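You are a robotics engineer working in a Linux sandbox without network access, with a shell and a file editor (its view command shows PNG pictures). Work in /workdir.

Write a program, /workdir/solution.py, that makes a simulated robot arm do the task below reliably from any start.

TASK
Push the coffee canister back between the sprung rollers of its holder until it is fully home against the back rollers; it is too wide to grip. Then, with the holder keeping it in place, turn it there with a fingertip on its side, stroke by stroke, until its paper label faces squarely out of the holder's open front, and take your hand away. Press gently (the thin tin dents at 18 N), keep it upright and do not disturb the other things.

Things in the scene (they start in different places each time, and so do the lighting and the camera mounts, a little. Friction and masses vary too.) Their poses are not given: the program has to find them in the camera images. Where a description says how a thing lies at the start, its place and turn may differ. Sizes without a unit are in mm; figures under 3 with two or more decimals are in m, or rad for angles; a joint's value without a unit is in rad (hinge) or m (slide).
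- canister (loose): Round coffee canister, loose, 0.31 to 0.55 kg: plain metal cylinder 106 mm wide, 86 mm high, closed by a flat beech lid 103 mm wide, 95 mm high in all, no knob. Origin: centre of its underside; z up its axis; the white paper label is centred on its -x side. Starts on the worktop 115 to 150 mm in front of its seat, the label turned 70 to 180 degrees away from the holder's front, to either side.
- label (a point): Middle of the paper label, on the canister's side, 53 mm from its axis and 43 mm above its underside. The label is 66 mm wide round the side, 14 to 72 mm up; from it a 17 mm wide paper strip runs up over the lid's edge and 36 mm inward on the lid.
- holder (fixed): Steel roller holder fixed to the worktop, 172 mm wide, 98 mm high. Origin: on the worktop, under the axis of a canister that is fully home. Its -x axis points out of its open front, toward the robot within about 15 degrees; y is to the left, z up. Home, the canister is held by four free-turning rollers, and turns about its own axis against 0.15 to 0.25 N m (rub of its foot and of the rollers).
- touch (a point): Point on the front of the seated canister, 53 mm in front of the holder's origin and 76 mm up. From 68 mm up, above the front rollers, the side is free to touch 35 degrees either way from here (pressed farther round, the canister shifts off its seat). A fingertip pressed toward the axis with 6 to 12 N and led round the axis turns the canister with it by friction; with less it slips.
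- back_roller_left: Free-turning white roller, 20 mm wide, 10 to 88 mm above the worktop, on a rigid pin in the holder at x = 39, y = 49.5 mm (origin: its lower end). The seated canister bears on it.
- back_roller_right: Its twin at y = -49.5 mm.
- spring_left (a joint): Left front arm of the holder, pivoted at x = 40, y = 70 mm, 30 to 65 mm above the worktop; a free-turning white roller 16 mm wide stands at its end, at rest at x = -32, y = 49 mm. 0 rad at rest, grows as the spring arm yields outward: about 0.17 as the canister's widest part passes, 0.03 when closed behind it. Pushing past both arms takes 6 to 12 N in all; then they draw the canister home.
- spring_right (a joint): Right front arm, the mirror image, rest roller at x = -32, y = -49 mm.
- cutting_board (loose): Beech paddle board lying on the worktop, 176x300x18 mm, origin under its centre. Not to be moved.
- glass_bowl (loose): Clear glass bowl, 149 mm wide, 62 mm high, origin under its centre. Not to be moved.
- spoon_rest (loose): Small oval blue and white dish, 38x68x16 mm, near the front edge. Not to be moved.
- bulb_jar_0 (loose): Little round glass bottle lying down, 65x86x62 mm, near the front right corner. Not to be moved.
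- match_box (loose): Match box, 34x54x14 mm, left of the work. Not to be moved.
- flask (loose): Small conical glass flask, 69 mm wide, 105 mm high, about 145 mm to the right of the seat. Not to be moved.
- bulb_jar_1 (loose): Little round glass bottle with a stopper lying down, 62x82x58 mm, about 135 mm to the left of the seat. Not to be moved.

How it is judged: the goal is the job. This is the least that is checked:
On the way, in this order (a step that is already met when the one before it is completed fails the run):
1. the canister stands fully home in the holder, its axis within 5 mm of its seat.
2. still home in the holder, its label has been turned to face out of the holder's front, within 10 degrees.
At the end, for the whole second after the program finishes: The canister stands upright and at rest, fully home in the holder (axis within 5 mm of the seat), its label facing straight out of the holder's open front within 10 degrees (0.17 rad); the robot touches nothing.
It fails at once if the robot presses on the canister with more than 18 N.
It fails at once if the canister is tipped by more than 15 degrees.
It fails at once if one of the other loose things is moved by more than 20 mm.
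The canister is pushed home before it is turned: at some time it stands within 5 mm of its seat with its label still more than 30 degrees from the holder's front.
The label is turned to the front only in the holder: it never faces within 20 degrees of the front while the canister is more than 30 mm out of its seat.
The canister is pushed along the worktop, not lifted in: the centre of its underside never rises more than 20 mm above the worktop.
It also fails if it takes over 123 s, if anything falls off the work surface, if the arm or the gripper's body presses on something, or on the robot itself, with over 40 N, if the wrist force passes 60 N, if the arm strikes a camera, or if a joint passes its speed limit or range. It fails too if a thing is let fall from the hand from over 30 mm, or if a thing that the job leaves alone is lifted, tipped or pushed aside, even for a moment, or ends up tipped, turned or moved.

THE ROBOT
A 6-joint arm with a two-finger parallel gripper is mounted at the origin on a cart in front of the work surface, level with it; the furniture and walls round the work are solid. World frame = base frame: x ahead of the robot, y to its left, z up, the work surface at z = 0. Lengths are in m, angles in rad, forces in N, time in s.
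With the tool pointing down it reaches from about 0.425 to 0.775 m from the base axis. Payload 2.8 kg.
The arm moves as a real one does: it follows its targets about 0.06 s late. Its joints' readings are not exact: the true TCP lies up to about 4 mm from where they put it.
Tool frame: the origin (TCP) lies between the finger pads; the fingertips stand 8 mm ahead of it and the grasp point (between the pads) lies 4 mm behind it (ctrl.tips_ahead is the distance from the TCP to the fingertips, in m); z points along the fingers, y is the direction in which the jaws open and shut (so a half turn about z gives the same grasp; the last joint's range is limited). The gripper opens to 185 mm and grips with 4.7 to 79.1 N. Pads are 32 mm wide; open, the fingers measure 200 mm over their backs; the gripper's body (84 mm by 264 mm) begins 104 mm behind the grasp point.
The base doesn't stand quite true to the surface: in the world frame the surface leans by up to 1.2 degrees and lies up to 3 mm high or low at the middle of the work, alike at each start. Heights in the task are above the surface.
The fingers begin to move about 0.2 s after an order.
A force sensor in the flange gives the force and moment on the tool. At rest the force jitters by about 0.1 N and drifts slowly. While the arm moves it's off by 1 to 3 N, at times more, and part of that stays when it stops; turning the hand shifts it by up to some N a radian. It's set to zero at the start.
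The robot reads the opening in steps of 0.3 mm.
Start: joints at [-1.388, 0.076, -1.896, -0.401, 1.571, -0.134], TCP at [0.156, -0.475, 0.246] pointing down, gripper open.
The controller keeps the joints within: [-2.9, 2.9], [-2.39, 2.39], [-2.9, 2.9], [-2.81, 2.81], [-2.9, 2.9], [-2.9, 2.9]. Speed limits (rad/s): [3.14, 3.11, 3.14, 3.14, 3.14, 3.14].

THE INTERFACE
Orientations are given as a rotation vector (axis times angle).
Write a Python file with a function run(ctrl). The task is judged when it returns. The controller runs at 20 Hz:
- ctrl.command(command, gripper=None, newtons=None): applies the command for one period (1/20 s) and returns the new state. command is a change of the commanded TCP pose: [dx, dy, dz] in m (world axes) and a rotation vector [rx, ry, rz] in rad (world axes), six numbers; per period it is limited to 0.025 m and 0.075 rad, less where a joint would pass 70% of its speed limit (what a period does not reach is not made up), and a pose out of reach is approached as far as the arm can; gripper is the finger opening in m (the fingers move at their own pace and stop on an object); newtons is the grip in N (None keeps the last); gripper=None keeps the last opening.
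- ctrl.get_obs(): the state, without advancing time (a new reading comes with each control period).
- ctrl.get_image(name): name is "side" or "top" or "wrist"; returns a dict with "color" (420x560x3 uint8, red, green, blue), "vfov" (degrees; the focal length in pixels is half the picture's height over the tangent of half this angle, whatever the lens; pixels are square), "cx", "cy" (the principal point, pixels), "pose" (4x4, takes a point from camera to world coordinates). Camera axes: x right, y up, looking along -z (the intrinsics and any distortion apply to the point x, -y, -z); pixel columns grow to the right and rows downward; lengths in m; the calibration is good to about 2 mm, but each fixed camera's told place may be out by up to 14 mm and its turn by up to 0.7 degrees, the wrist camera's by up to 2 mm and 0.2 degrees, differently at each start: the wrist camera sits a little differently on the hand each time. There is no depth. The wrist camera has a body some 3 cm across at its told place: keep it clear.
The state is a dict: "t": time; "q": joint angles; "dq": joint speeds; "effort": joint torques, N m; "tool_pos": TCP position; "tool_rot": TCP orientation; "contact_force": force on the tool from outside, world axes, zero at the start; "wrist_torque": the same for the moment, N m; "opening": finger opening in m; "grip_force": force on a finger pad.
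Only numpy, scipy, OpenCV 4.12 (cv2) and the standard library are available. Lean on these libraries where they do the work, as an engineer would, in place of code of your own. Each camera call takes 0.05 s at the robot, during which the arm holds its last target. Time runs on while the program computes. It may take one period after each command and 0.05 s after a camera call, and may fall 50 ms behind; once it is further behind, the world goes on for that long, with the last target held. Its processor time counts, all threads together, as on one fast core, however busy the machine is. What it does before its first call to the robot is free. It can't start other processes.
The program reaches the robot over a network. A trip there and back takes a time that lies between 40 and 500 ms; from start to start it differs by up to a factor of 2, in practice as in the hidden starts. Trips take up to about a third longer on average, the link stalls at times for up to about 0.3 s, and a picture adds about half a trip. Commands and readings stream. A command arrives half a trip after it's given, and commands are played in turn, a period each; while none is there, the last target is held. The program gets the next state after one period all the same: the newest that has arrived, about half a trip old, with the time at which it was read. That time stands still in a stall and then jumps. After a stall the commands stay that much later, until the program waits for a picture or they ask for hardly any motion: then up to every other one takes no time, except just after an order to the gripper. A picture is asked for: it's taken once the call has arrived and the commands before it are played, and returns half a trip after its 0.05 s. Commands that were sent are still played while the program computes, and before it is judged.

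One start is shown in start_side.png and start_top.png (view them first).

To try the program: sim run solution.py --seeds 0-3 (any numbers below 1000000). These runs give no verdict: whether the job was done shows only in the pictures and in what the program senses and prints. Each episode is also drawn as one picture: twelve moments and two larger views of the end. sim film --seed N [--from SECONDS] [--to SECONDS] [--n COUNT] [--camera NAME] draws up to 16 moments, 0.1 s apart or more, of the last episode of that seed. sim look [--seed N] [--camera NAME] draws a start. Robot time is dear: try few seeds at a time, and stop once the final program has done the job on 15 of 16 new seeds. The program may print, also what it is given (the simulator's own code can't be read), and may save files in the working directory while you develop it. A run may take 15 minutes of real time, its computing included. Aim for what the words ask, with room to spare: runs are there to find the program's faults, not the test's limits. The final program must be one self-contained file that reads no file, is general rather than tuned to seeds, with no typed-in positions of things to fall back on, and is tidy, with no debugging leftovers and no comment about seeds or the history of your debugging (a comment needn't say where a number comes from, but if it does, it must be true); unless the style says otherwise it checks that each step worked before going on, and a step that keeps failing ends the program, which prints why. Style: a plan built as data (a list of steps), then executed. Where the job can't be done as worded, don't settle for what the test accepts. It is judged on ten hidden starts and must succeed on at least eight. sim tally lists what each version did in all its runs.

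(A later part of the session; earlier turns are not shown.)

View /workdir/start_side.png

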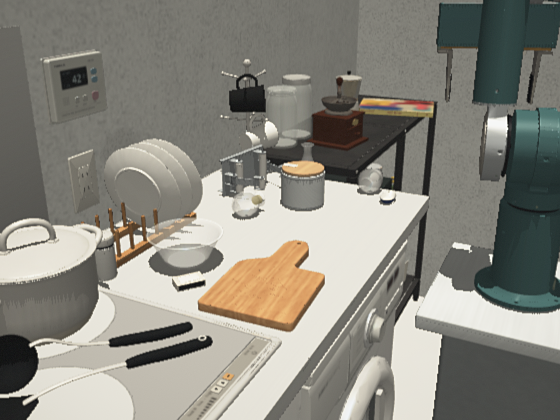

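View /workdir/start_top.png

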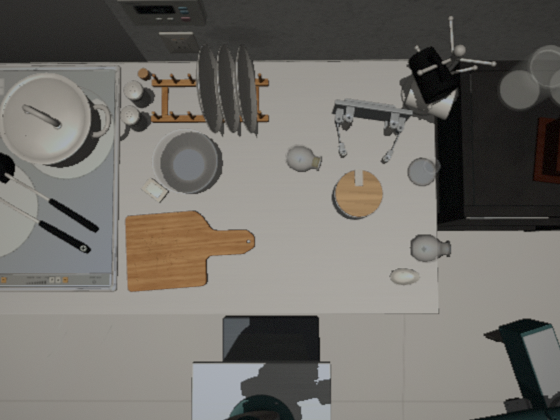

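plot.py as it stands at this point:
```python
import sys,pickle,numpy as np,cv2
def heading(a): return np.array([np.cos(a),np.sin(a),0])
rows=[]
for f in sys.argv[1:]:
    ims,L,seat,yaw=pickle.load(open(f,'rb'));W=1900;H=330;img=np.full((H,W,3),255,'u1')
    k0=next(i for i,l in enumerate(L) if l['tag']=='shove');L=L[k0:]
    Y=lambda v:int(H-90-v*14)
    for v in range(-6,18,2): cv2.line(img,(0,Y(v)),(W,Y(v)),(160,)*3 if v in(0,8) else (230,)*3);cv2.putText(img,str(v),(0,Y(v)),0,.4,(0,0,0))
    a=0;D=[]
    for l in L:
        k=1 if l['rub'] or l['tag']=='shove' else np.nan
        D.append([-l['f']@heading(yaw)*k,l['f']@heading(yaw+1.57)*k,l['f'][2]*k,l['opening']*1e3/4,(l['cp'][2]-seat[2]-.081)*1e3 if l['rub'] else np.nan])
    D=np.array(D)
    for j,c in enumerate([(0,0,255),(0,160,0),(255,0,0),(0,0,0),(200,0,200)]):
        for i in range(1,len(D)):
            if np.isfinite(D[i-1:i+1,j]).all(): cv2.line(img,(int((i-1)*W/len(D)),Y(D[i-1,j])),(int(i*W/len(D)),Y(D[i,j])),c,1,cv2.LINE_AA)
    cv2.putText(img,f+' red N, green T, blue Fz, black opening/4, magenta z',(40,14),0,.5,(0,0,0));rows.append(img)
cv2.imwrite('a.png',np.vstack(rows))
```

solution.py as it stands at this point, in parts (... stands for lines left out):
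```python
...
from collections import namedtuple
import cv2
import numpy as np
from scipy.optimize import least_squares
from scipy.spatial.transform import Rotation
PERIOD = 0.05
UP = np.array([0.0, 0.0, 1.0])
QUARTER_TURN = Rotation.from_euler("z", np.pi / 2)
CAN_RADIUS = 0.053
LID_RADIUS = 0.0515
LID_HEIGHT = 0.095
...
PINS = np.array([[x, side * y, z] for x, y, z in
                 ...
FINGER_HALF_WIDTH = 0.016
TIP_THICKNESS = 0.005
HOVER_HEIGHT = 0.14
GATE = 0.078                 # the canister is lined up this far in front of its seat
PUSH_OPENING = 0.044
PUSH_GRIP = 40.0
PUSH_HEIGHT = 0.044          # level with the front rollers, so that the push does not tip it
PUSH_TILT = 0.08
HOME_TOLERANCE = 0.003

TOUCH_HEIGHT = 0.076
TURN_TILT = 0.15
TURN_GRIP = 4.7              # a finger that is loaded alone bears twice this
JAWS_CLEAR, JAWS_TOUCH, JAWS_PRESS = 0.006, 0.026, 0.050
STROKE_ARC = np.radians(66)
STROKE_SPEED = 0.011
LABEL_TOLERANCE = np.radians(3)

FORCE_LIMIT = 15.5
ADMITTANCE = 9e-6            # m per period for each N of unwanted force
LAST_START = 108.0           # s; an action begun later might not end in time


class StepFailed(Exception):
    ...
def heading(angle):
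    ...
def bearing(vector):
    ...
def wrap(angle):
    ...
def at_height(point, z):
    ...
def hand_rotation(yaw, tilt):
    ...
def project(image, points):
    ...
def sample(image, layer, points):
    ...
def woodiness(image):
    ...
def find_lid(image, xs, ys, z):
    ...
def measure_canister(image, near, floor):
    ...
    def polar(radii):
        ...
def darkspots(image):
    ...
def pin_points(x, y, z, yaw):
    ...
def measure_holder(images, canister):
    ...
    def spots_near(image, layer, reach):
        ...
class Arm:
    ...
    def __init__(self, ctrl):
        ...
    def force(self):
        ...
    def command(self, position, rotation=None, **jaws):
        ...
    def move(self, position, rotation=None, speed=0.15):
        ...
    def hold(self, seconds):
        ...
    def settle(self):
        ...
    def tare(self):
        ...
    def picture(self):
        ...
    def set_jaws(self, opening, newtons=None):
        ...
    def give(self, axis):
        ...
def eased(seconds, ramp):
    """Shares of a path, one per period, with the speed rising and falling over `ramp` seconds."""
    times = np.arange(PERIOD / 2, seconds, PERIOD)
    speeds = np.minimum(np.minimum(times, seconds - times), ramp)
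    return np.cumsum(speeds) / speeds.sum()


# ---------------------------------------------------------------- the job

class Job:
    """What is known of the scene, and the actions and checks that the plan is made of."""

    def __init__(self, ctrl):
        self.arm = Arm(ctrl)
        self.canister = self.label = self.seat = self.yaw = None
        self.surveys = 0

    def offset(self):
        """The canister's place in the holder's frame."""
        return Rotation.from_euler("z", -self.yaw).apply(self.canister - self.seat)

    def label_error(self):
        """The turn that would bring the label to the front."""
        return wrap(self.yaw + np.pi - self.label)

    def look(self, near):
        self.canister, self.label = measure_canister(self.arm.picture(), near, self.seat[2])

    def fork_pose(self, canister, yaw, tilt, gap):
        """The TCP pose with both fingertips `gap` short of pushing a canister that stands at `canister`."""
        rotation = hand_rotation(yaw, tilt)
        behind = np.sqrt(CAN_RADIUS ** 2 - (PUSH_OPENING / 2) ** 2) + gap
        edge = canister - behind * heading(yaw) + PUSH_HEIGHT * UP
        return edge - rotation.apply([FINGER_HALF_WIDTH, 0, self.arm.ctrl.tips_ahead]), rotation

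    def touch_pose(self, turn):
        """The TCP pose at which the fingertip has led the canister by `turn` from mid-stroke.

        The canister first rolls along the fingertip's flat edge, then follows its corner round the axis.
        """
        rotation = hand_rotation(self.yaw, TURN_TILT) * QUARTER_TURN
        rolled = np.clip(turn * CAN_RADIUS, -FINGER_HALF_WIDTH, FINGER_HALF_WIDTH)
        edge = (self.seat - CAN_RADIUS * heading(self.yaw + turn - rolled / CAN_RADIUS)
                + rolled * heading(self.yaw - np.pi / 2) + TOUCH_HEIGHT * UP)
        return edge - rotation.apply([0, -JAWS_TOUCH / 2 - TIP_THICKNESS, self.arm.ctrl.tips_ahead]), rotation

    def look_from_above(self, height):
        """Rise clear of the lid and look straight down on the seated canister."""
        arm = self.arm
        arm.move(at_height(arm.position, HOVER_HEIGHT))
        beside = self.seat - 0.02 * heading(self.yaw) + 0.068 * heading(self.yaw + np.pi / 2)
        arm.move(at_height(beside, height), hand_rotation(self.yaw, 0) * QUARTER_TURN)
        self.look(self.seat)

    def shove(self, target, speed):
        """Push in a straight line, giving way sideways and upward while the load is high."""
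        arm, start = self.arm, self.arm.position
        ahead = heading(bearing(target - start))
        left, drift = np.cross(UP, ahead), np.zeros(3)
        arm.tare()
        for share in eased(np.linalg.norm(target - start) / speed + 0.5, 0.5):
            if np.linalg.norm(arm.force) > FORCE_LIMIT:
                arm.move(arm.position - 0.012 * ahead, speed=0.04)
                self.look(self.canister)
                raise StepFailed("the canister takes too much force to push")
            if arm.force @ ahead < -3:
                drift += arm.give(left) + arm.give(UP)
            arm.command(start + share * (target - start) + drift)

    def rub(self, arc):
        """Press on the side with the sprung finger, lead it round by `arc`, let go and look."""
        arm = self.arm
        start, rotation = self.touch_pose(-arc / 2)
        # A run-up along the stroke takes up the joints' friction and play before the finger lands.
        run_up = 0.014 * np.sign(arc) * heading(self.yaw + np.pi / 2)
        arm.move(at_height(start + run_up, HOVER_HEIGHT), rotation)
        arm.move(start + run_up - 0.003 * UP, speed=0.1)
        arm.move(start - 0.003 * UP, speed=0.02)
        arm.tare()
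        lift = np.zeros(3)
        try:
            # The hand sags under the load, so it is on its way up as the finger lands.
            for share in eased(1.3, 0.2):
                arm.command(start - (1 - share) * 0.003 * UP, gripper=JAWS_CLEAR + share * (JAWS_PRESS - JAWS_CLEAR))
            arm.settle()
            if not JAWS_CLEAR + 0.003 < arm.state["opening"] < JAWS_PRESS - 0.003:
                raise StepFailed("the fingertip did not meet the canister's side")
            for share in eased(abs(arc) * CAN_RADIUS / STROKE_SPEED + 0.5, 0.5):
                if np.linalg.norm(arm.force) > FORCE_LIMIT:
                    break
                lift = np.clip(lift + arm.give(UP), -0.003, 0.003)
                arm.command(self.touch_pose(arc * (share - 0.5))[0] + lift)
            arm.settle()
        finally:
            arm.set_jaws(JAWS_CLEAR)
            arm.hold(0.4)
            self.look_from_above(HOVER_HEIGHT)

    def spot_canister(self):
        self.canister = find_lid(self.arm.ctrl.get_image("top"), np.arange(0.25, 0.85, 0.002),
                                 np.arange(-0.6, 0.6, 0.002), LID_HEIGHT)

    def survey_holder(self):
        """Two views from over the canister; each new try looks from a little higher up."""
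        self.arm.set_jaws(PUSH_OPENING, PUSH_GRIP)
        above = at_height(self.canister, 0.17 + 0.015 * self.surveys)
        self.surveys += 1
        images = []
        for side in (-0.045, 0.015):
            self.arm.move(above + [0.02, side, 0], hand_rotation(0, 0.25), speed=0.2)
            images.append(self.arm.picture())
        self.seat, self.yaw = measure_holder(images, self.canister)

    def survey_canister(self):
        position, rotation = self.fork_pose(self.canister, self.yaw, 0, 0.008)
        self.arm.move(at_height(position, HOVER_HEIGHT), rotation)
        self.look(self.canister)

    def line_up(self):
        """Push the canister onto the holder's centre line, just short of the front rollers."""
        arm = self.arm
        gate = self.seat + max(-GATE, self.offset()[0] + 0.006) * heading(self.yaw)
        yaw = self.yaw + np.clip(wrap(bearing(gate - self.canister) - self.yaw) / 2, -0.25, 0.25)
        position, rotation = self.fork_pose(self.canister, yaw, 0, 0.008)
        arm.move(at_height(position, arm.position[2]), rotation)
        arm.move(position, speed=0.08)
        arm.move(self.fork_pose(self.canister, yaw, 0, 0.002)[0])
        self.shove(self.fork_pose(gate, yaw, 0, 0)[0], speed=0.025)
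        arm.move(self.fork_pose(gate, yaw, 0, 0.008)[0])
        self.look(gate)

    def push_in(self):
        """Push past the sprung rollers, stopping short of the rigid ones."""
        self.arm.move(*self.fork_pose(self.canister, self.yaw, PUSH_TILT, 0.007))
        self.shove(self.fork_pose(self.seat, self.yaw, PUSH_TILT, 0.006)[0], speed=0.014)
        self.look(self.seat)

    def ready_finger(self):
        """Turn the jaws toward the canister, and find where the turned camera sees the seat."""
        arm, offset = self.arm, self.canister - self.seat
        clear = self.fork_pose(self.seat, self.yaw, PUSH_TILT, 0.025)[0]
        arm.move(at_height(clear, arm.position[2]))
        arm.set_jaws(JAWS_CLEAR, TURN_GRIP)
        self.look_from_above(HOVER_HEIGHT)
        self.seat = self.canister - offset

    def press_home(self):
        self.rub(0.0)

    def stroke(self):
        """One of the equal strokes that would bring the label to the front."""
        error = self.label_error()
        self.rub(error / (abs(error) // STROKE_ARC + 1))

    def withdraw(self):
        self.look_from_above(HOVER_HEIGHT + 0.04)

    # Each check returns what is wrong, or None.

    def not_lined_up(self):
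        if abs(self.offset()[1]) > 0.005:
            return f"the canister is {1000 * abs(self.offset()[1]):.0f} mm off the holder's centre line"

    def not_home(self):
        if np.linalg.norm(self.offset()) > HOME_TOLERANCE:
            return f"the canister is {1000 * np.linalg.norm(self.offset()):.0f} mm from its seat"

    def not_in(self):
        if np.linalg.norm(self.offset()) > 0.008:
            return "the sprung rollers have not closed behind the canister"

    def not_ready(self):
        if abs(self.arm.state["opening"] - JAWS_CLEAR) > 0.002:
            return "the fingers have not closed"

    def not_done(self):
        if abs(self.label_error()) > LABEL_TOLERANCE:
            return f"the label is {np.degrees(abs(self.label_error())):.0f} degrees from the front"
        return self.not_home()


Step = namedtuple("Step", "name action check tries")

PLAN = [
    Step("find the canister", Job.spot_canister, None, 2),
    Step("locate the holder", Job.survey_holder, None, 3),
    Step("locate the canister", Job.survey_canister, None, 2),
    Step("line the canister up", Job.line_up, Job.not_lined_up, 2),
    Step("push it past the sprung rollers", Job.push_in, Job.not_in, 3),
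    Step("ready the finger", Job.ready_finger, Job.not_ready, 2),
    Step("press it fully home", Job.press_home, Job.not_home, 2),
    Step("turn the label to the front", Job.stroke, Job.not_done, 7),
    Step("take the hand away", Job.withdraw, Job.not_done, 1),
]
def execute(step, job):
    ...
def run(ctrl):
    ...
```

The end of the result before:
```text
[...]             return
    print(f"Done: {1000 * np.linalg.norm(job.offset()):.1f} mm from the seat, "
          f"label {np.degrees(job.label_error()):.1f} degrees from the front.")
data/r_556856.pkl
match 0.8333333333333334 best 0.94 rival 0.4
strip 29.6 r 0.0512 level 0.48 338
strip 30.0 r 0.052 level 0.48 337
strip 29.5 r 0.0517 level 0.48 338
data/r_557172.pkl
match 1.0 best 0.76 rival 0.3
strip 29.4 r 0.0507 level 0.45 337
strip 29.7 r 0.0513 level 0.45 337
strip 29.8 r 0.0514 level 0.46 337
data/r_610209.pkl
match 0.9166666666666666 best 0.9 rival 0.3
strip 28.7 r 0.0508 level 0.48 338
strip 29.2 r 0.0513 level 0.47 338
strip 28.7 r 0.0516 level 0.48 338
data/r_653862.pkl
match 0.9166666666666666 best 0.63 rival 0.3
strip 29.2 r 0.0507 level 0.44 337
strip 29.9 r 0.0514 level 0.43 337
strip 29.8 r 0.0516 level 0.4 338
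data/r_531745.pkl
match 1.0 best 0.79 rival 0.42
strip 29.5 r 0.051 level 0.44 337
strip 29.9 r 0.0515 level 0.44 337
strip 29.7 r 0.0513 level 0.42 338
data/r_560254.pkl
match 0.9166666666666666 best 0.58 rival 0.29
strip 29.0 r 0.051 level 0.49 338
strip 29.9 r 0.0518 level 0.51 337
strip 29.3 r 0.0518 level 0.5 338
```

```bash
cd /workdir; python3 - <<'E'
s=open('solution.py').read()
def rep(a,b):
    global s
    assert s.count(a)==1,a; s=s.replace(a,b)
rep('''    def look(self, near):
''','''    def look(self, near):
        self.label = None    # stays unknown if the picture cannot be read
''')
rep('''        error = self.label_error()
''','''        if self.label is None:
            self.look_from_above(HOVER_HEIGHT + 0.02)
        error = self.label_error()
''')
rep('''                arm.command(start - (1 - share) * 0.003 * UP, gripper=JAWS_CLEAR + share * (JAWS_PRESS - JAWS_CLEAR))
''','''                opening = JAWS_CLEAR + share * (JAWS_PRESS - JAWS_CLEAR)
                arm.command(start - (1 - share) * SAG, gripper=opening)
''')
rep("start + run_up - 0.003 * UP","start + run_up - SAG");rep("arm.move(start - 0.003 * UP","arm.move(start - SAG")
rep("STROKE_ARC = ","SAG = 0.003 * UP\nSTROKE_ARC = ")
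open('solution.py','w').write(s)
E
sim run solution.py --seeds 100-107
```

```text
seed 100: ran (58.78 s)
  peaks (forces smoothed over 0.04 s; joint_speed as a share of its limit): {'wrist_N': 11.66, 'joint_speed': 0.56}
  printed:
    Done: 0.8 mm from the seat, label 2.7 degrees from the front.
seed 101: ran (79.38 s, 0.14 s of it while the program computed)
  peaks (forces smoothed over 0.04 s; joint_speed as a share of its limit): {'wrist_N': 10.74, 'joint_speed': 0.47}
  printed:
    Done: 0.2 mm from the seat, label -2.9 degrees from the front.
seed 102: ran (71.18 s, 0.14 s of it while the program computed)
  peaks (forces smoothed over 0.04 s; joint_speed as a share of its limit): {'wrist_N': 10.91, 'joint_speed': 0.56}
  printed:
    Done: 0.7 mm from the seat, label 0.8 degrees from the front.
seed 103: ran (73.18 s)
  peaks (forces smoothed over 0.04 s; joint_speed as a share of its limit): {'wrist_N': 10.34, 'joint_speed': 0.43}
  printed:
    Done: 0.7 mm from the seat, label -1.1 degrees from the front.
seed 104: ran (94.97 s, 0.06 s of it while the program computed)
  peaks (forces smoothed over 0.04 s; joint_speed as a share of its limit): {'wrist_N': 10.89, 'joint_speed': 0.53}
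  printed:
    Done: 0.2 mm from the seat, label -2.6 degrees from the front.
seed 105: ran (75.26 s, 0.12 s of it while the program computed)
  peaks (forces smoothed over 0.04 s; joint_speed as a share of its limit): {'wrist_N': 11.03, 'joint_speed': 0.53}
  printed:
    Done: 0.5 mm from the seat, label 0.7 degrees from the front.
seed 106: ran (97.28 s, 0.13 s of it while the program computed)
  peaks (forces smoothed over 0.04 s; joint_speed as a share of its limit): {'wrist_N': 10.56, 'joint_speed': 0.49}
  printed:
    Stopped: could not turn the label to the front: the label is 4 degrees from the front.
seed 107: ran (57.3 s, 0.16 s of it while the program computed)
  peaks (forces smoothed over 0.04 s; joint_speed as a share of its limit): {'wrist_N': 10.55, 'joint_speed': 0.47}
  printed:
    Done: 0.7 mm from the seat, label 0.4 degrees from the front.
seed 100 drawn, picture: /workdir/pics/film_24_100.png
seed 101 drawn, picture: /workdir/pics/film_24_101.png
seed 102 drawn, picture: /workdir/pics/film_24_102.png
seed 103 drawn, picture: /workdir/pics/film_24_103.png
seed 104 drawn, picture: /workdir/pics/film_24_104.png
seed 105 drawn, picture: /workdir/pics/film_24_105.png
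seed 106 drawn, picture: /workdir/pics/film_24_106.png
seed 107 drawn, picture: /workdir/pics/film_24_107.png
8 run
```

```bash
cd /workdir; cat solution.py tail.py > dev.py; sim run dev.py --seeds 104,106 | tee out.txt; python3 plot.py $(grep -o 'data/r_.*pkl' out.txt)
cat > t8.py <<'E'
import pickle,sys,numpy as np
from scipy.spatial.transform import Rotation as R
np.set_printoptions(suppress=True,precision=1,linewidth=220,floatmode='fixed')
ims,L,seat,yaw=pickle.load(open(sys.argv[1],'rb'));M=R.from_euler('z',yaw).as_matrix()
I=[i for i,l in enumerate(L) if l['tag']=='rub'];e=I[-1]
for l in L[e-110:e+24:3]: print('%-6s %.2f'%(l['tag'],l['t']),(l['cp']-seat)@M*1e3,(l['tool_pos']-seat)@M*1e3,l['f']@M,round(l['opening']*1e3,1),l['effort'][:3])
E
python3 t8.py $(grep -o 'data/r_.*pkl' out.txt|tail -1)
```

```text
seed 104: ran (95.26 s, 0.12 s of it while the program computed)
  peaks (forces smoothed over 0.04 s; joint_speed as a share of its limit): {'wrist_N': 11.05, 'joint_speed': 0.54}
  printed:
      0.0 spot_canister  
      4.2 survey_holder  seat [ 0.6204 -0.1992 -0.0014] yaw -10.2 
      5.8 survey_canister off [-136.9   10.1] lab -161.9 
     12.2 line_up        off [-79.2  -0.8] lab -159.6 Fmax 3.1 Fz -0.1..2.9 q3 -2.45 
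     20.2 push_in        off [-0. -0.] lab -159.5 Fmax 10.7 Fz -2.8..6.7 q3 -2.32 
     24.9 ready_finger   off [-0. -0.] lab -159.1 
     31.9 press_home     off [-0. -0.] lab -159.0 Fmax 11.4 Fz -0.8..4.2 arc 0 N 9.4..9.9 open 24..24 
     43.9 stroke         off [-0. -0.] lab -107.7 Fmax 11.0 Fz -0.9..3.5 arc -53 N 8.6..10.3 open 26..32 
     56.0 stroke         off [ 0. -0.] lab -57.3 Fmax 11.0 Fz -1.1..3.2 arc -54 N 8.8..10.4 open 26..33 
     68.5 stroke         off [ 0. -0.] lab -3.9 Fmax 11.1 Fz -0.8..3.1 arc -57 N 8.9..10.6 open 26..34 
     76.5 stroke         off [ 0. -0.] lab -3.1 Fmax 11.4 Fz -0.4..5.5 arc -4 N 8.8..9.4 open 25..25 
     84.2 stroke         off [ 0. -0.] lab -3.1 Fmax 11.7 Fz -0.7..5.3 arc -3 N 9.1..9.4 open 24..25 
     92.0 stroke         off [ 0. -0.] lab -2.6 Fmax 12.9 Fz -0.3..6.3 arc -3 N 9.4..10.4 open 24..25 
     93.5 withdraw       off [ 0.  -0.2] lab -2.5 
    Done: 0.2 mm from the seat, label -2.5 degrees from the front.
    data/r_620628.pkl
seed 106: ran (97.28 s, 0.13 s of it while the program computed)
  peaks (forces smoothed over 0.04 s; joint_speed as a share of its limit): {'wrist_N': 10.56, 'joint_speed': 0.49}
  printed:
      0.0 spot_canister  
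      4.6 survey_holder  seat [ 6.593e-01 -2.419e-01 -4.000e-04] yaw -0.6 
      6.2 survey_canister off [-116.   -14.9] lab -114.7 
     12.0 line_up        off [-77.7  -1.8] lab -111.8 Fmax 2.3 Fz -0.2..2.1 q3 -2.08 
     19.9 push_in        off [ 0.2 -0.3] lab -110.9 Fmax 9.2 Fz -1.9..4.8 q3 -2.09 
     24.6 ready_finger   off [ 0.2 -0.3] lab -111.1 
     31.6 press_home     off [ 0.2 -0.4] lab -111.1 Fmax 11.4 Fz -0.6..4.3 arc 0 N 8.6..9.0 open 26..26 
     44.0 stroke         off [ 0.2 -0.3] lab -58.5 Fmax 10.9 Fz -1.6..2.8 arc -56 N 8.7..10.2 open 29..37 
     56.4 stroke         off [ 0.3 -0.3] lab -3.7 Fmax 10.8 Fz -1.2..2.6 arc -58 N 8.7..10.3 open 29..38 
     64.3 stroke         off [ 0.3 -0.3] lab -3.7 Fmax 12.5 Fz -0.4..5.7 arc -4 N 8.9..9.5 open 26..28 
     72.1 stroke         off [ 0.3 -0.3] lab -3.8 Fmax 11.0 Fz -0.9..4.7 arc -4 N 9.1..9.9 open 26..28 
     79.9 stroke         off [ 0.3 -0.3] lab -3.7 Fmax 11.3 Fz -0.9..5.3 arc -4 N 8.3..9.2 open 26..28 
     87.7 stroke         off [ 0.3 -0.3] lab -3.6 Fmax 11.8 Fz -1.2..4.7 arc -4 N 8.6..9.5 open 26..28 
     95.5 stroke         off [ 0.3 -0.3] lab -3.6 Fmax 12.7 Fz -0.4..5.8 arc -4 N 8.7..9.5 open 26..28 
    Stopped: could not turn the label to the front: the label is 4 degrees from the front.
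    data/r_657852.pkl
seed 104 drawn, picture: /workdir/pics/film_26_104.png
seed 106 drawn, picture: /workdir/pics/film_26_106.png
2 run
hold   87.20 [-20.0  68.0 140.4] [-33.0  52.6 142.1] [2.2 1.7 1.4] 6.1 [ -6.9 -33.8  10.4]
settle 87.39 [-20.0  68.0 140.4] [-25.1  65.3 140.1] [ 1.1 -0.2 -2.0] 6.1 [  2.7 -28.3  24.0]
settle 87.53 [-20.0  68.0 140.4] [-19.7  68.4 141.7] [-0.4 -0.1 -0.2] 6.1 [  1.4 -28.2  19.8]
settle 87.69 [-20.0  68.0 140.4] [-20.0  68.3 141.5] [-0.3  0.2 -0.6] 6.1 [ -0.1 -26.4  20.5]
move   88.26 [-25.4  59.3 140.4] [-20.1  68.2 140.9] [ 0.6 -0.2 -0.3] 6.1 [ -3.2 -25.9  23.7]
move   88.41 [-41.6  33.2 140.4] [-20.0  67.4 141.1] [ 0.1  1.4 -0.1] 6.1 [-11.5 -44.5   3.7]
move   88.55 [-61.7   0.8 140.4] [-23.7  58.8 140.1] [ 1.8  2.5 -0.8] 6.1 [-14.4 -56.9  -0.8]
move   88.70 [-71.2 -14.4 140.4] [-39.8  33.0 140.1] [ 1.4  2.8 -0.2] 6.1 [-14.8 -47.6   1.1]
move   88.86 [-72.0 -15.7 137.2] [-63.4  -1.8 139.0] [-1.0 -1.1 -1.3] 6.1 [ -0.1 -38.2  14.1]
move   89.01 [-72.0 -15.7 120.3] [-72.7 -16.9 138.8] [-1.0  0.1 -0.9] 6.1 [  1.0 -41.5  13.0]
move   89.15 [-72.0 -15.7  93.9] [-71.3 -18.3 140.3] [1.1 1.0 2.1] 6.1 [ 1.5 -6.8  5.5]
move   89.27 [-72.0 -15.7  79.7] [-70.4 -18.8 130.9] [-0.5 -0.5  0.1] 6.1 [ 2.3 -5.9  5.5]
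move   89.44 [-72.0 -15.1  78.2] [-71.8 -17.9  98.2] [ 0.3  0.8 -2.2] 6.1 [  2.3 -30.7   9.8]
move   89.59 [-72.0 -12.1  78.2] [-72.9 -17.3  86.4] [-0.3  1.7  0.7] 6.1 [  3.8 -10.1   6.8]
move   89.75 [-72.0  -6.8  78.2] [-71.8 -17.4  80.4] [-0.3 -0.5 -0.5] 6.1 [  5.3 -34.8   8.2]
move   89.91 [-72.0  -3.0  78.2] [-72.0 -13.9  78.5] [-0.0  0.1 -0.3] 6.1 [  5.1 -37.4   6.1]
move   90.06 [-72.0  -1.7  78.2] [-72.3  -8.0  76.9] [ 0.4 -0.2 -0.3] 6.1 [  4.5 -46.3   7.1]
hold   90.21 [-72.0  -1.7  78.2] [-71.9  -3.0  77.8] [-0.4 -0.4 -0.7] 6.1 [  3.7 -43.0   7.5]
settle 90.34 [-72.0  -1.7  78.2] [-71.7  -1.6  78.6] [-0.1 -0.2 -0.8] 6.1 [  3.8 -42.8   7.4]
tare   90.51 [-72.0  -1.7  78.2] [-71.8  -1.7  78.8] [-0.2 -0.5 -0.7] 6.1 [  3.3 -43.6   7.4]
tare   90.63 [-72.0  -1.7  78.2] [-71.8  -1.8  78.9] [-0.3 -0.7 -0.8] 6.1 [  3.0 -43.6   7.5]
rub    90.81 [-72.0  -1.7  78.4] [-71.8  -1.9  78.9] [0.1 0.2 0.0] 6.1 [  2.5 -43.5   7.6]
rub    90.93 [-72.0  -1.7  78.8] [-71.8  -1.9  79.0] [ 0.1  0.2 -0.2] 6.1 [  2.2 -43.6   7.6]
rub    91.11 [-72.0  -1.7  79.2] [-71.8  -1.9  79.2] [-0.3  0.2  0.1] 6.1 [  1.7 -43.9   8.0]
rub    91.24 [-72.0  -1.7  79.6] [-71.7  -2.0  79.7] [-0.2  0.8 -0.2] 7.4 [  1.4 -43.6   8.6]
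rub    91.41 [-72.0  -1.7  80.0] [-71.5  -2.1  80.4] [ 0.1  0.5 -0.3] 12.9 [  1.0 -43.6   9.6]
rub    91.56 [-72.0  -1.7  80.4] [-71.6  -2.1  80.7] [ 0.4  1.3 -0.1] 19.0 [  0.6 -43.5  10.8]
rub    91.69 [-72.0  -1.7  80.8] [-72.4  -2.2  80.4] [-10.9   2.6   5.8] 24.3 [  0.3 -42.8  12.0]
rub    91.84 [-72.0  -1.7  81.2] [-72.9  -2.2  80.5] [-9.5  1.8  3.1] 25.2 [  0.3 -43.5  12.4]
hold   92.01 [-72.0  -1.7  81.2] [-73.1  -2.1  80.5] [-9.3  1.4  1.8] 25.8 [  0.3 -44.2  12.9]
hold   92.12 [-72.0  -1.7  81.2] [-73.3  -2.1  80.6] [-9.1  1.1  1.5] 26.1 [  0.3 -44.4  13.1]
settle 92.30 [-72.0  -1.7  81.2] [-73.4  -2.1  80.7] [-8.8  1.0  1.5] 26.4 [  0.3 -44.6  13.2]
rub    92.42 [-72.0  -1.6  81.2] [-73.4  -2.1  80.7] [-8.9  0.8  1.2] 26.4 [  0.3 -44.5  13.2]
rub    92.60 [-72.0  -1.0  81.2] [-73.4  -2.1  80.7] [-9.0  1.0  1.2] 26.4 [  0.3 -44.5  13.2]
rub    92.73 [-72.0  -0.0  81.2] [-73.4  -2.1  80.7] [-8.8  1.2  1.4] 26.4 [  0.7 -44.8  12.9]
rub    92.90 [-72.0   1.0  81.2] [-73.4  -2.1  80.7] [-8.8  1.7  1.1] 26.4 [  2.7 -46.3  11.1]
rub    93.06 [-72.0   1.6  81.2] [-73.7  -2.1  80.8] [-9.1  0.5  1.0] 27.3 [  5.9 -44.9  10.6]
hold   93.21 [-72.0   1.7  81.2] [-74.3  -2.0  80.7] [-9.6 -0.4  1.2] 28.6 [  7.9 -44.2  10.4]
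hold   93.36 [-72.0   1.7  81.2] [-74.6  -1.8  80.6] [-9.8 -0.8  1.8] 28.9 [  7.9 -44.0  10.0]
settle 93.48 [-72.0   1.7  81.2] [-74.6  -1.8  80.6] [-9.7 -1.1  1.9] 29.2 [  7.8 -43.9  10.1]
hold   93.66 [-72.0   1.7  81.2] [-74.6  -1.8  80.6] [-9.7 -1.2  1.7] 29.2 [  7.8 -44.0  10.1]
hold   93.81 [-72.0   1.7  81.2] [-74.6  -1.8  80.6] [-9.6 -0.9  1.6] 29.2 [  7.8 -43.9  10.1]
hold   93.94 [-72.0   1.7  81.2] [-74.6  -1.8  80.6] [-9.5 -1.0  1.9] 29.2 [  7.8 -43.9  10.1]
move   94.11 [-72.0   1.7  88.8] [-74.5  -1.7  80.7] [-4.5 -0.8 -0.2] 28.6 [  7.8 -44.0  10.1]
move   94.26 [-72.0   1.7 124.6] [-73.4   0.0  81.1] [0.5 1.1 0.4] 9.2 [  4.1 -44.6  10.2]
```

```bash
cd /workdir; python3 - <<'E'
s=open('solution.py').read()
def rep(a,b):
    global s
    assert s.count(a)==1,a; s=s.replace(a,b)
rep('''        """One of the equal strokes that would bring the label to the front."""
''','''        """One of the equal strokes that would bring the label to the front.

        Joint friction swallows a few degrees of a stroke, so it is lengthened by what the last one lost.
        """
''')
rep('''        error = self.label_error()
        self.rub(error / (abs(error) // STROKE_ARC + 1))
''','''        error, before = self.label_error(), self.label
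        sense = 1 if error > 0 else -1
        arc = abs(error) / (abs(error) // STROKE_ARC + 1) + self.lost[sense]
        self.rub(sense * arc)
        self.lost[sense] = np.clip(arc - sense * wrap(self.label - before), 0, MOST_LOST)
''')
rep("        self.surveys = 0\n","        self.surveys = 0\n        self.lost = {1: 0.0, -1: 0.0}    # turn that the last stroke each way fell short by\n")
rep("LABEL_TOLERANCE = np.radians(3)\n","MOST_LOST = np.radians(7)\nLABEL_AIM = np.radians(3)\nLABEL_TOLERANCE = np.radians(5)\n")
rep('''    def not_done(self):
        if abs(self.label_error()) > LABEL_TOLERANCE:''','''    def not_turned(self):
        return self.not_done(LABEL_AIM)

    def not_done(self, tolerance=LABEL_TOLERANCE):
        if abs(self.label_error()) > tolerance:''')
rep("Job.stroke, Job.not_done","Job.stroke, Job.not_turned")
open('solution.py','w').write(s)
E
# one check run with the aim tightened, so that small corrections are exercised
(sed 's/^LABEL_AIM = .*/LABEL_AIM = np.radians(0.7)/' solution.py; cat tail.py) > dev.py; sim run dev.py --seeds 104,106,101 | grep -v -e spot -e survey -e line_up -e ready
```

```text
seed 104: ran (72.07 s, 0.12 s of it while the program computed)
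  peaks (forces smoothed over 0.04 s; joint_speed as a share of its limit): {'wrist_N': 11.05, 'joint_speed': 0.54}
  printed:
     20.2 push_in        off [-0. -0.] lab -159.5 Fmax 10.7 Fz -2.8..6.7 q3 -2.32 
     31.9 press_home     off [-0. -0.] lab -159.0 Fmax 11.4 Fz -0.8..4.2 arc 0 N 9.4..9.9 open 24..24 
     43.9 stroke         off [-0. -0.] lab -107.7 Fmax 11.0 Fz -0.9..3.5 arc -53 N 8.6..10.3 open 26..32 
     56.2 stroke         off [0. 0.] lab -55.9 Fmax 11.6 Fz -1.1..3.3 arc -56 N 8.8..10.8 open 26..33 
     68.8 stroke         off [ 0. -0.] lab 0.5 Fmax 12.0 Fz -0.9..3.1 arc -60 N 8.6..11.0 open 26..34 
     70.3 withdraw       off [ 0.1 -0.2] lab 0.7 
    Done: 0.2 mm from the seat, label 0.7 degrees from the front.
    data/r_620628.pkl
seed 106: ran (75.24 s, 0.13 s of it while the program computed)
  peaks (forces smoothed over 0.04 s; joint_speed as a share of its limit): {'wrist_N': 10.67, 'joint_speed': 0.49}
  printed:
     19.9 push_in        off [ 0.2 -0.3] lab -110.9 Fmax 9.2 Fz -1.9..4.8 q3 -2.09 
     31.6 press_home     off [ 0.2 -0.4] lab -111.1 Fmax 11.4 Fz -0.6..4.3 arc 0 N 8.6..9.0 open 26..26 
     44.0 stroke         off [ 0.2 -0.3] lab -58.5 Fmax 10.9 Fz -1.6..2.8 arc -56 N 8.7..10.2 open 29..37 
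     56.6 stroke         off [ 0.3 -0.3] lab -0.7 Fmax 11.6 Fz -1.3..2.5 arc -61 N 8.7..11.5 open 29..39 
     64.4 stroke         off [ 0.3 -0.3] lab 2.1 Fmax 12.2 Fz -0.6..5.9 arc -4 N 8.6..9.7 open 27..28 
     71.9 stroke         off [ 0.3 -0.3] lab 0.2 Fmax 10.0 Fz -2.8..0.4 arc 2 N 9.0..9.6 open 28..29 
     73.4 withdraw       off [ 0.4 -0.5] lab 0.1 
    Done: 0.6 mm from the seat, label 0.1 degrees from the front.
    data/r_657852.pkl
seed 101: ran (71.7 s, 0.09 s of it while the program computed)
  peaks (forces smoothed over 0.04 s; joint_speed as a share of its limit): {'wrist_N': 10.61, 'joint_speed': 0.47}
  printed:
     20.7 push_in        off [ 0.1 -0. ] lab -148.5 Fmax 10.2 Fz -2.7..7.2 q3 -2.58 
     32.5 press_home     off [ 0.1 -0. ] lab -148.1 Fmax 10.8 Fz -0.9..2.8 arc 0 N 10.0..10.3 open 26..26 
     44.1 stroke         off [ 0.1 -0.1] lab -101.5 Fmax 11.0 Fz -1.3..2.6 arc -49 N 8.3..10.2 open 28..34 
     56.2 stroke         off [ 0.1 -0. ] lab -51.3 Fmax 11.3 Fz -1.0..3.3 arc -54 N 8.7..10.7 open 28..35 
     68.3 stroke         off [ 0.1 -0. ] lab -0.3 Fmax 11.3 Fz -1.4..2.9 arc -55 N 9.1..10.8 open 28..35 
     69.9 withdraw       off [ 0.1 -0.1] lab -0.3 
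    Done: 0.2 mm from the seat, label -0.3 degrees from the front.
    data/r_551639.pkl
seed 101 drawn, picture: /workdir/pics/film_29_101.png
seed 104 drawn, picture: /workdir/pics/film_29_104.png
seed 106 drawn, picture: /workdir/pics/film_29_106.png
3 run
```

```bash
cd /workdir; sim run solution.py --seeds 200-207 | tee f1.txt | grep -v -e drawn -e printed; sim run solution.py --seeds 208-215 | tee f2.txt | grep -v -e drawn -e printed
python3 - <<'E'
import re,cv2,numpy as np
fs=re.findall(r'/workdir/pics/\S+png',open('f1.txt').read()+open('f2.txt').read())
I=[cv2.imread(f) for f in fs]
g=lambda T:np.vstack([np.hstack(T[i:i+4]) for i in range(0,16,4)])
cv2.imwrite('a.png',g([cv2.resize(i[675:,:600],(480,360),interpolation=cv2.INTER_AREA) for i in I]))
cv2.imwrite('b.png',g([cv2.resize(np.hstack([i[40:190,50:240],i[490:640,950:1140]]),None,fx=1.3,fy=1.3) for i in I]))
E
```

View /workdir/a.png

View /workdir/b.png

```text
seed 200: ran (70.77 s, 0.08 s of it while the program computed)
  peaks (forces smoothed over 0.04 s; joint_speed as a share of its limit): {'wrist_N': 10.89, 'joint_speed': 0.53}
    Done: 0.6 mm from the seat, label -0.0 degrees from the front.
seed 201: ran (71.1 s, 0.11 s of it while the program computed)
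  peaks (forces smoothed over 0.04 s; joint_speed as a share of its limit): {'wrist_N': 10.8, 'joint_speed': 0.53}
    Done: 0.4 mm from the seat, label 0.1 degrees from the front.
seed 202: ran (62.29 s, 0.09 s of it while the program computed)
  peaks (forces smoothed over 0.04 s; joint_speed as a share of its limit): {'wrist_N': 10.74, 'joint_speed': 0.52}
    Done: 0.3 mm from the seat, label 0.7 degrees from the front.
seed 203: ran (77.08 s, 0.07 s of it while the program computed)
  peaks (forces smoothed over 0.04 s; joint_speed as a share of its limit): {'wrist_N': 10.96, 'joint_speed': 0.54}
    Done: 0.6 mm from the seat, label -0.1 degrees from the front.
seed 204: ran (69.74 s, 0.11 s of it while the program computed)
  peaks (forces smoothed over 0.04 s; joint_speed as a share of its limit): {'wrist_N': 11.36, 'joint_speed': 0.53}
    Done: 0.4 mm from the seat, label -0.1 degrees from the front.
seed 205: ran (59.16 s)
  peaks (forces smoothed over 0.04 s; joint_speed as a share of its limit): {'wrist_N': 10.89, 'joint_speed': 0.52}
    Done: 0.3 mm from the seat, label -1.2 degrees from the front.
seed 206: ran (60.58 s, 0.1 s of it while the program computed)
  peaks (forces smoothed over 0.04 s; joint_speed as a share of its limit): {'wrist_N': 10.76, 'joint_speed': 0.53}
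    Done: 0.7 mm from the seat, label 0.1 degrees from the front.
seed 207: ran (70.32 s, 0.12 s of it while the program computed)
  peaks (forces smoothed over 0.04 s; joint_speed as a share of its limit): {'wrist_N': 10.6, 'joint_speed': 0.45}
    Done: 0.7 mm from the seat, label -0.0 degrees from the front.
8 run
seed 208: ran (73.31 s, 0.21 s of it while the program computed)
  peaks (forces smoothed over 0.04 s; joint_speed as a share of its limit): {'wrist_N': 10.34, 'joint_speed': 0.45}
    Done: 0.9 mm from the seat, label -1.4 degrees from the front.
seed 209: ran (72.92 s, 0.07 s of it while the program computed)
  peaks (forces smoothed over 0.04 s; joint_speed as a share of its limit): {'wrist_N': 10.66, 'joint_speed': 0.58}
    Done: 0.5 mm from the seat, label 0.3 degrees from the front.
seed 210: ran (74.37 s, 0.21 s of it while the program computed)
  peaks (forces smoothed over 0.04 s; joint_speed as a share of its limit): {'wrist_N': 11.08, 'joint_speed': 0.45}
    Done: 0.6 mm from the seat, label 0.1 degrees from the front.
seed 211: ran (71.99 s, 0.05 s of it while the program computed)
  peaks (forces smoothed over 0.04 s; joint_speed as a share of its limit): {'wrist_N': 10.88, 'joint_speed': 0.51}
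    Done: 0.2 mm from the seat, label 0.0 degrees from the front.
seed 212: ran (69.98 s, 0.18 s of it while the program computed)
  peaks (forces smoothed over 0.04 s; joint_speed as a share of its limit): {'wrist_N': 10.6, 'joint_speed': 0.47}
    Done: 1.0 mm from the seat, label -1.0 degrees from the front.
seed 213: ran (59.76 s, 0.2 s of it while the program computed)
  peaks (forces smoothed over 0.04 s; joint_speed as a share of its limit): {'wrist_N': 11.33, 'joint_speed': 0.5}
    Done: 0.3 mm from the seat, label -2.0 degrees from the front.
seed 214: ran (56.99 s)
  peaks (forces smoothed over 0.04 s; joint_speed as a share of its limit): {'wrist_N': 10.34, 'joint_speed': 0.42}
    Done: 0.8 mm from the seat, label -1.5 degrees from the front.
seed 215: ran (71.38 s, 0.13 s of it while the program computed)
  peaks (forces smoothed over 0.04 s; joint_speed as a share of its limit): {'wrist_N': 10.57, 'joint_speed': 0.44}
    Done: 1.3 mm from the seat, label -2.4 degrees from the front.
8 run
```

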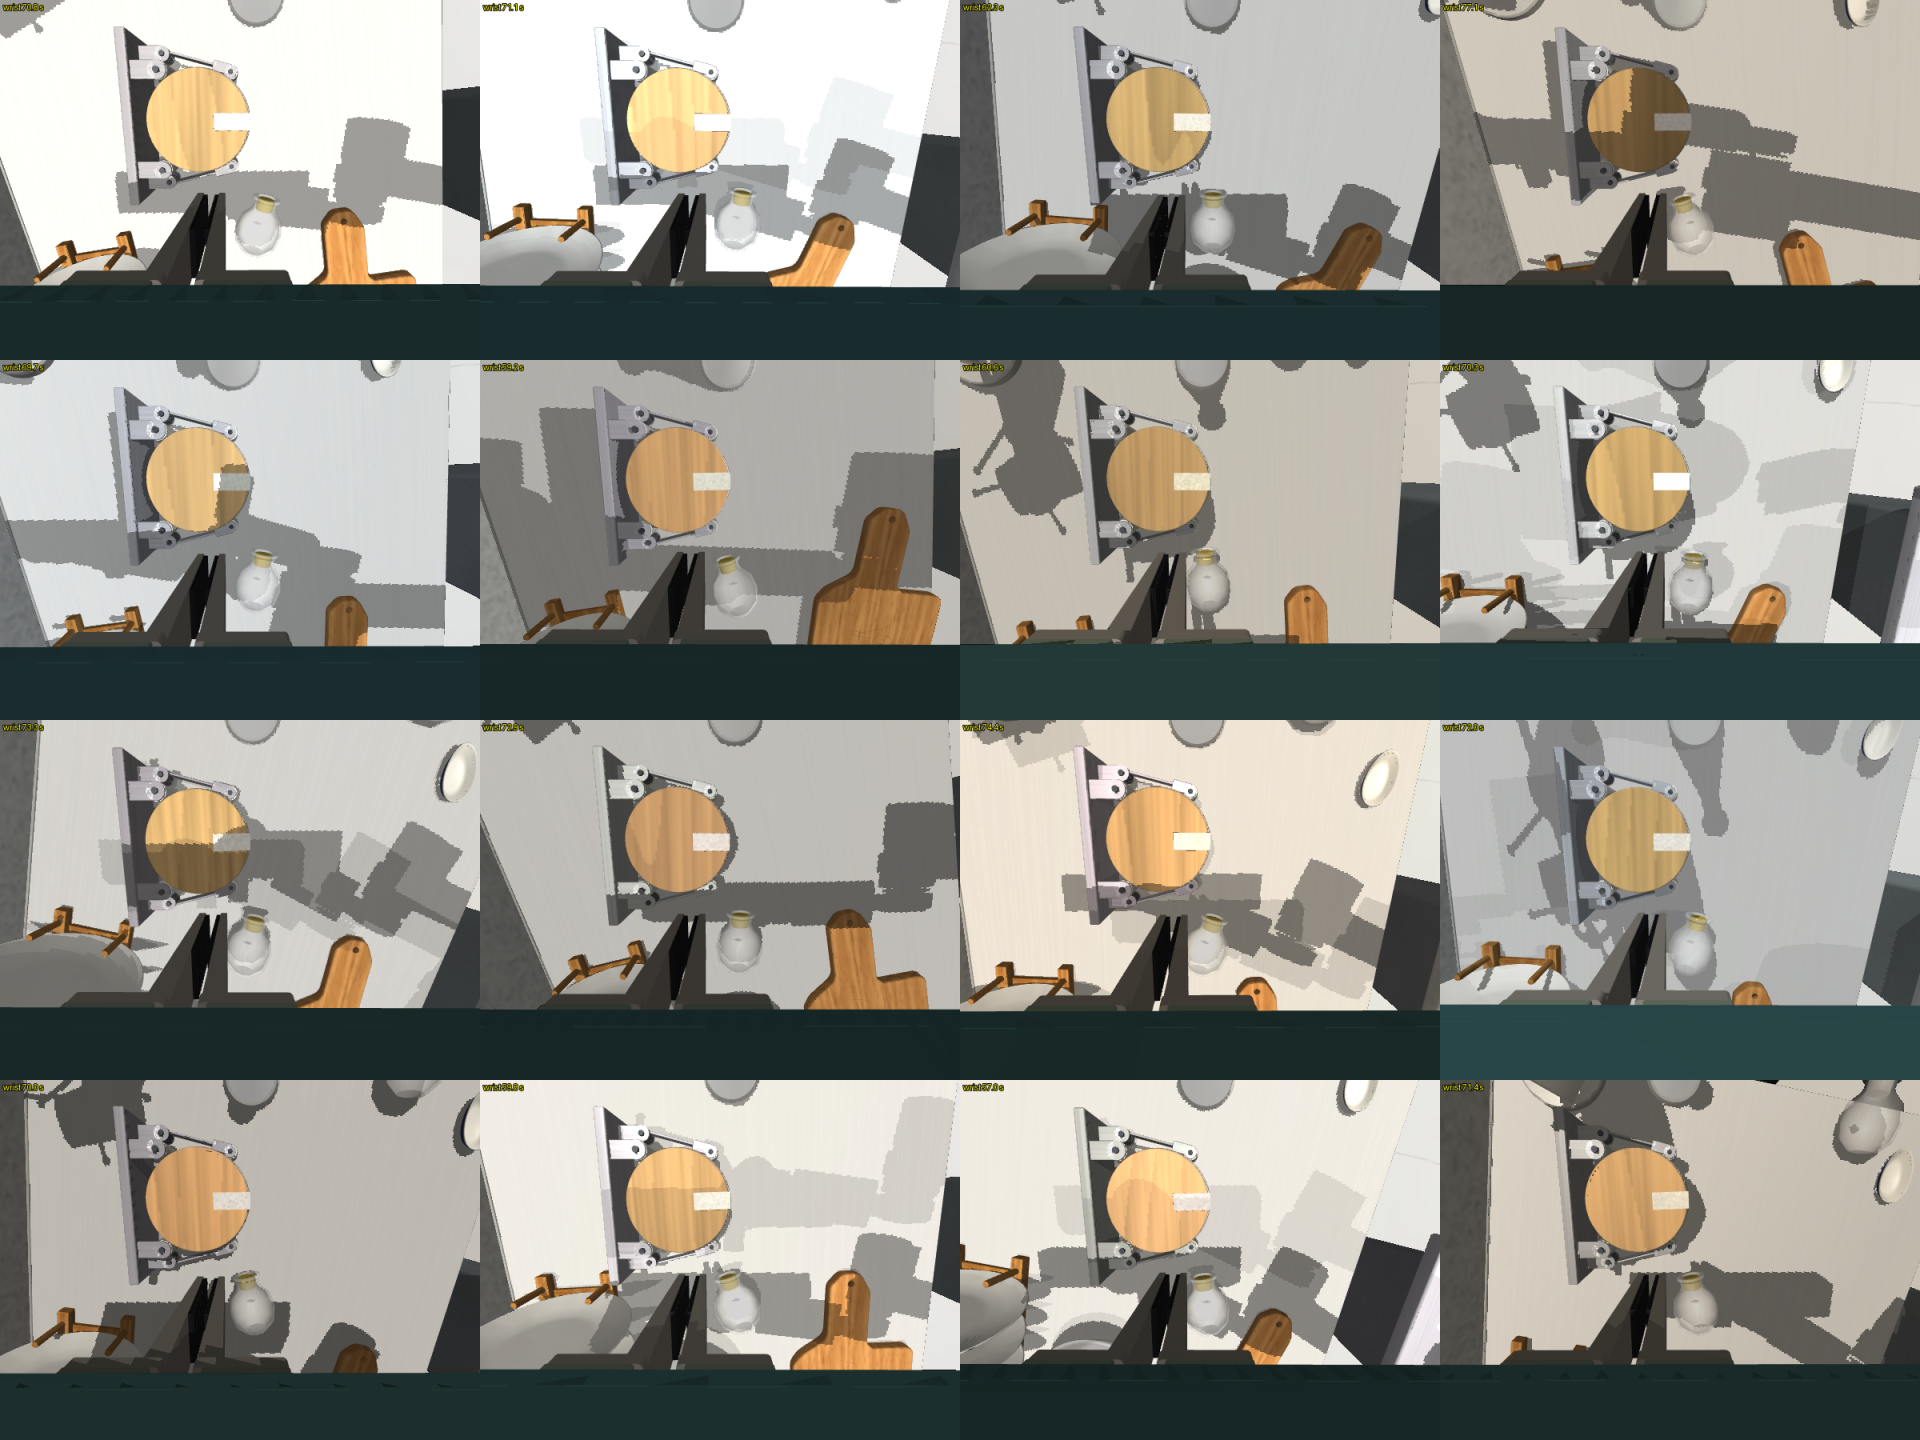

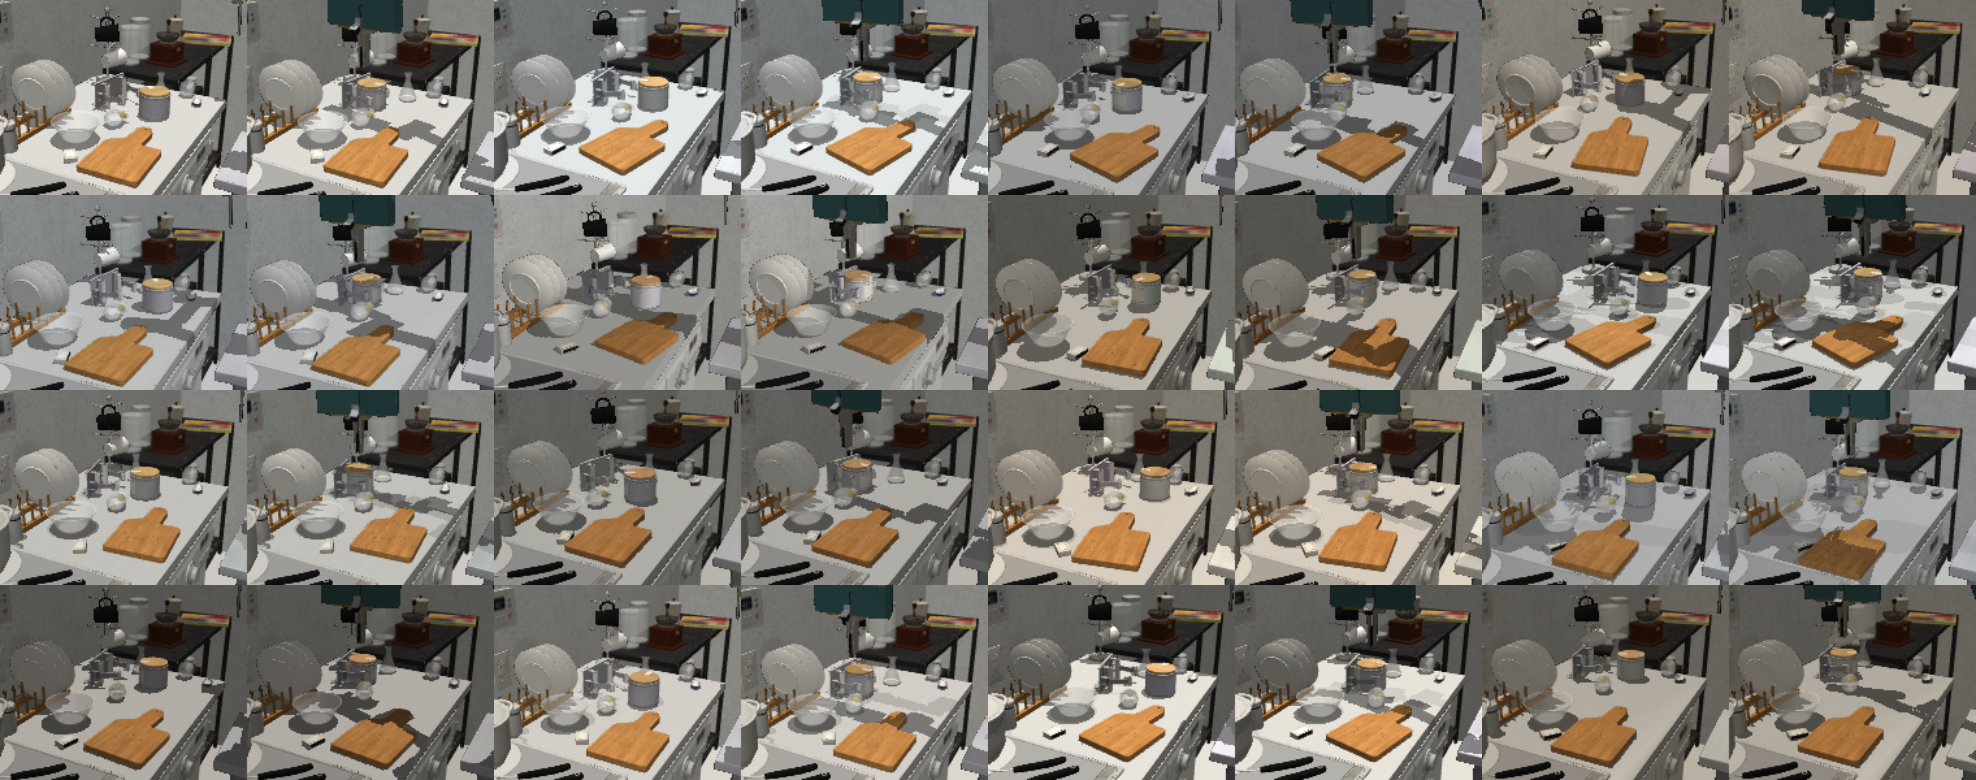

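```bash
cd /workdir; sim tally; grep -n -i -e seed -e pickle -e "open(" -e "print(" solution.py; wc -l solution.py
```

```text
version 1, probe0.py: 1 runs, on seeds 0; peak wrist force 0 N, highest fall 0 mm, largest shift of a thing to be left alone 0 mm
version 2, probe1.py: 3 runs, on seeds 0-2; peak wrist force 2 N, highest fall 0 mm, largest shift of a thing to be left alone 0 mm
version 3, probe2.py: 1 runs, on seeds 47; peak wrist force 10 N, highest fall 0 mm, largest shift of a thing to be left alone 0 mm
version 4, dev.py: 3 runs, on seeds 0-2; peak wrist force 20 N, highest fall 0 mm, largest shift of a thing to be left alone 0 mm
version 5, probe3.py: 1 runs, on seeds 0; peak wrist force 22 N, highest fall 0 mm, largest shift of a thing to be left alone 0 mm
version 6, dev.py: 3 runs, on seeds 0-2; peak wrist force 12 N, highest fall 0 mm, largest shift of a thing to be left alone 0 mm
version 7, dev.py: 4 runs, on seeds 2,20,25,46; peak wrist force 11 N, highest fall 0 mm, largest shift of a thing to be left alone 0 mm
version 8, solution.py: 8 runs, on seeds 100-107; peak wrist force 12 N, highest fall 0 mm, largest shift of a thing to be left alone 0 mm
version 9, dev.py: 2 runs, on seeds 104,106; peak wrist force 11 N, highest fall 0 mm, largest shift of a thing to be left alone 0 mm
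version 10, dev.py: 3 runs, on seeds 101,104,106; peak wrist force 11 N, highest fall 0 mm, largest shift of a thing to be left alone 0 mm
version 11, solution.py as it stands: 16 runs, on seeds 200-215; peak wrist force 11 N, highest fall 0 mm, largest shift of a thing to be left alone 0 mm
489:            print(f"Stopped: could not {step.name}: {fault}.")
491:    print(f"Done: {1000 * np.linalg.norm(job.offset()):.1f} mm from the seat, "
492 solution.py
```

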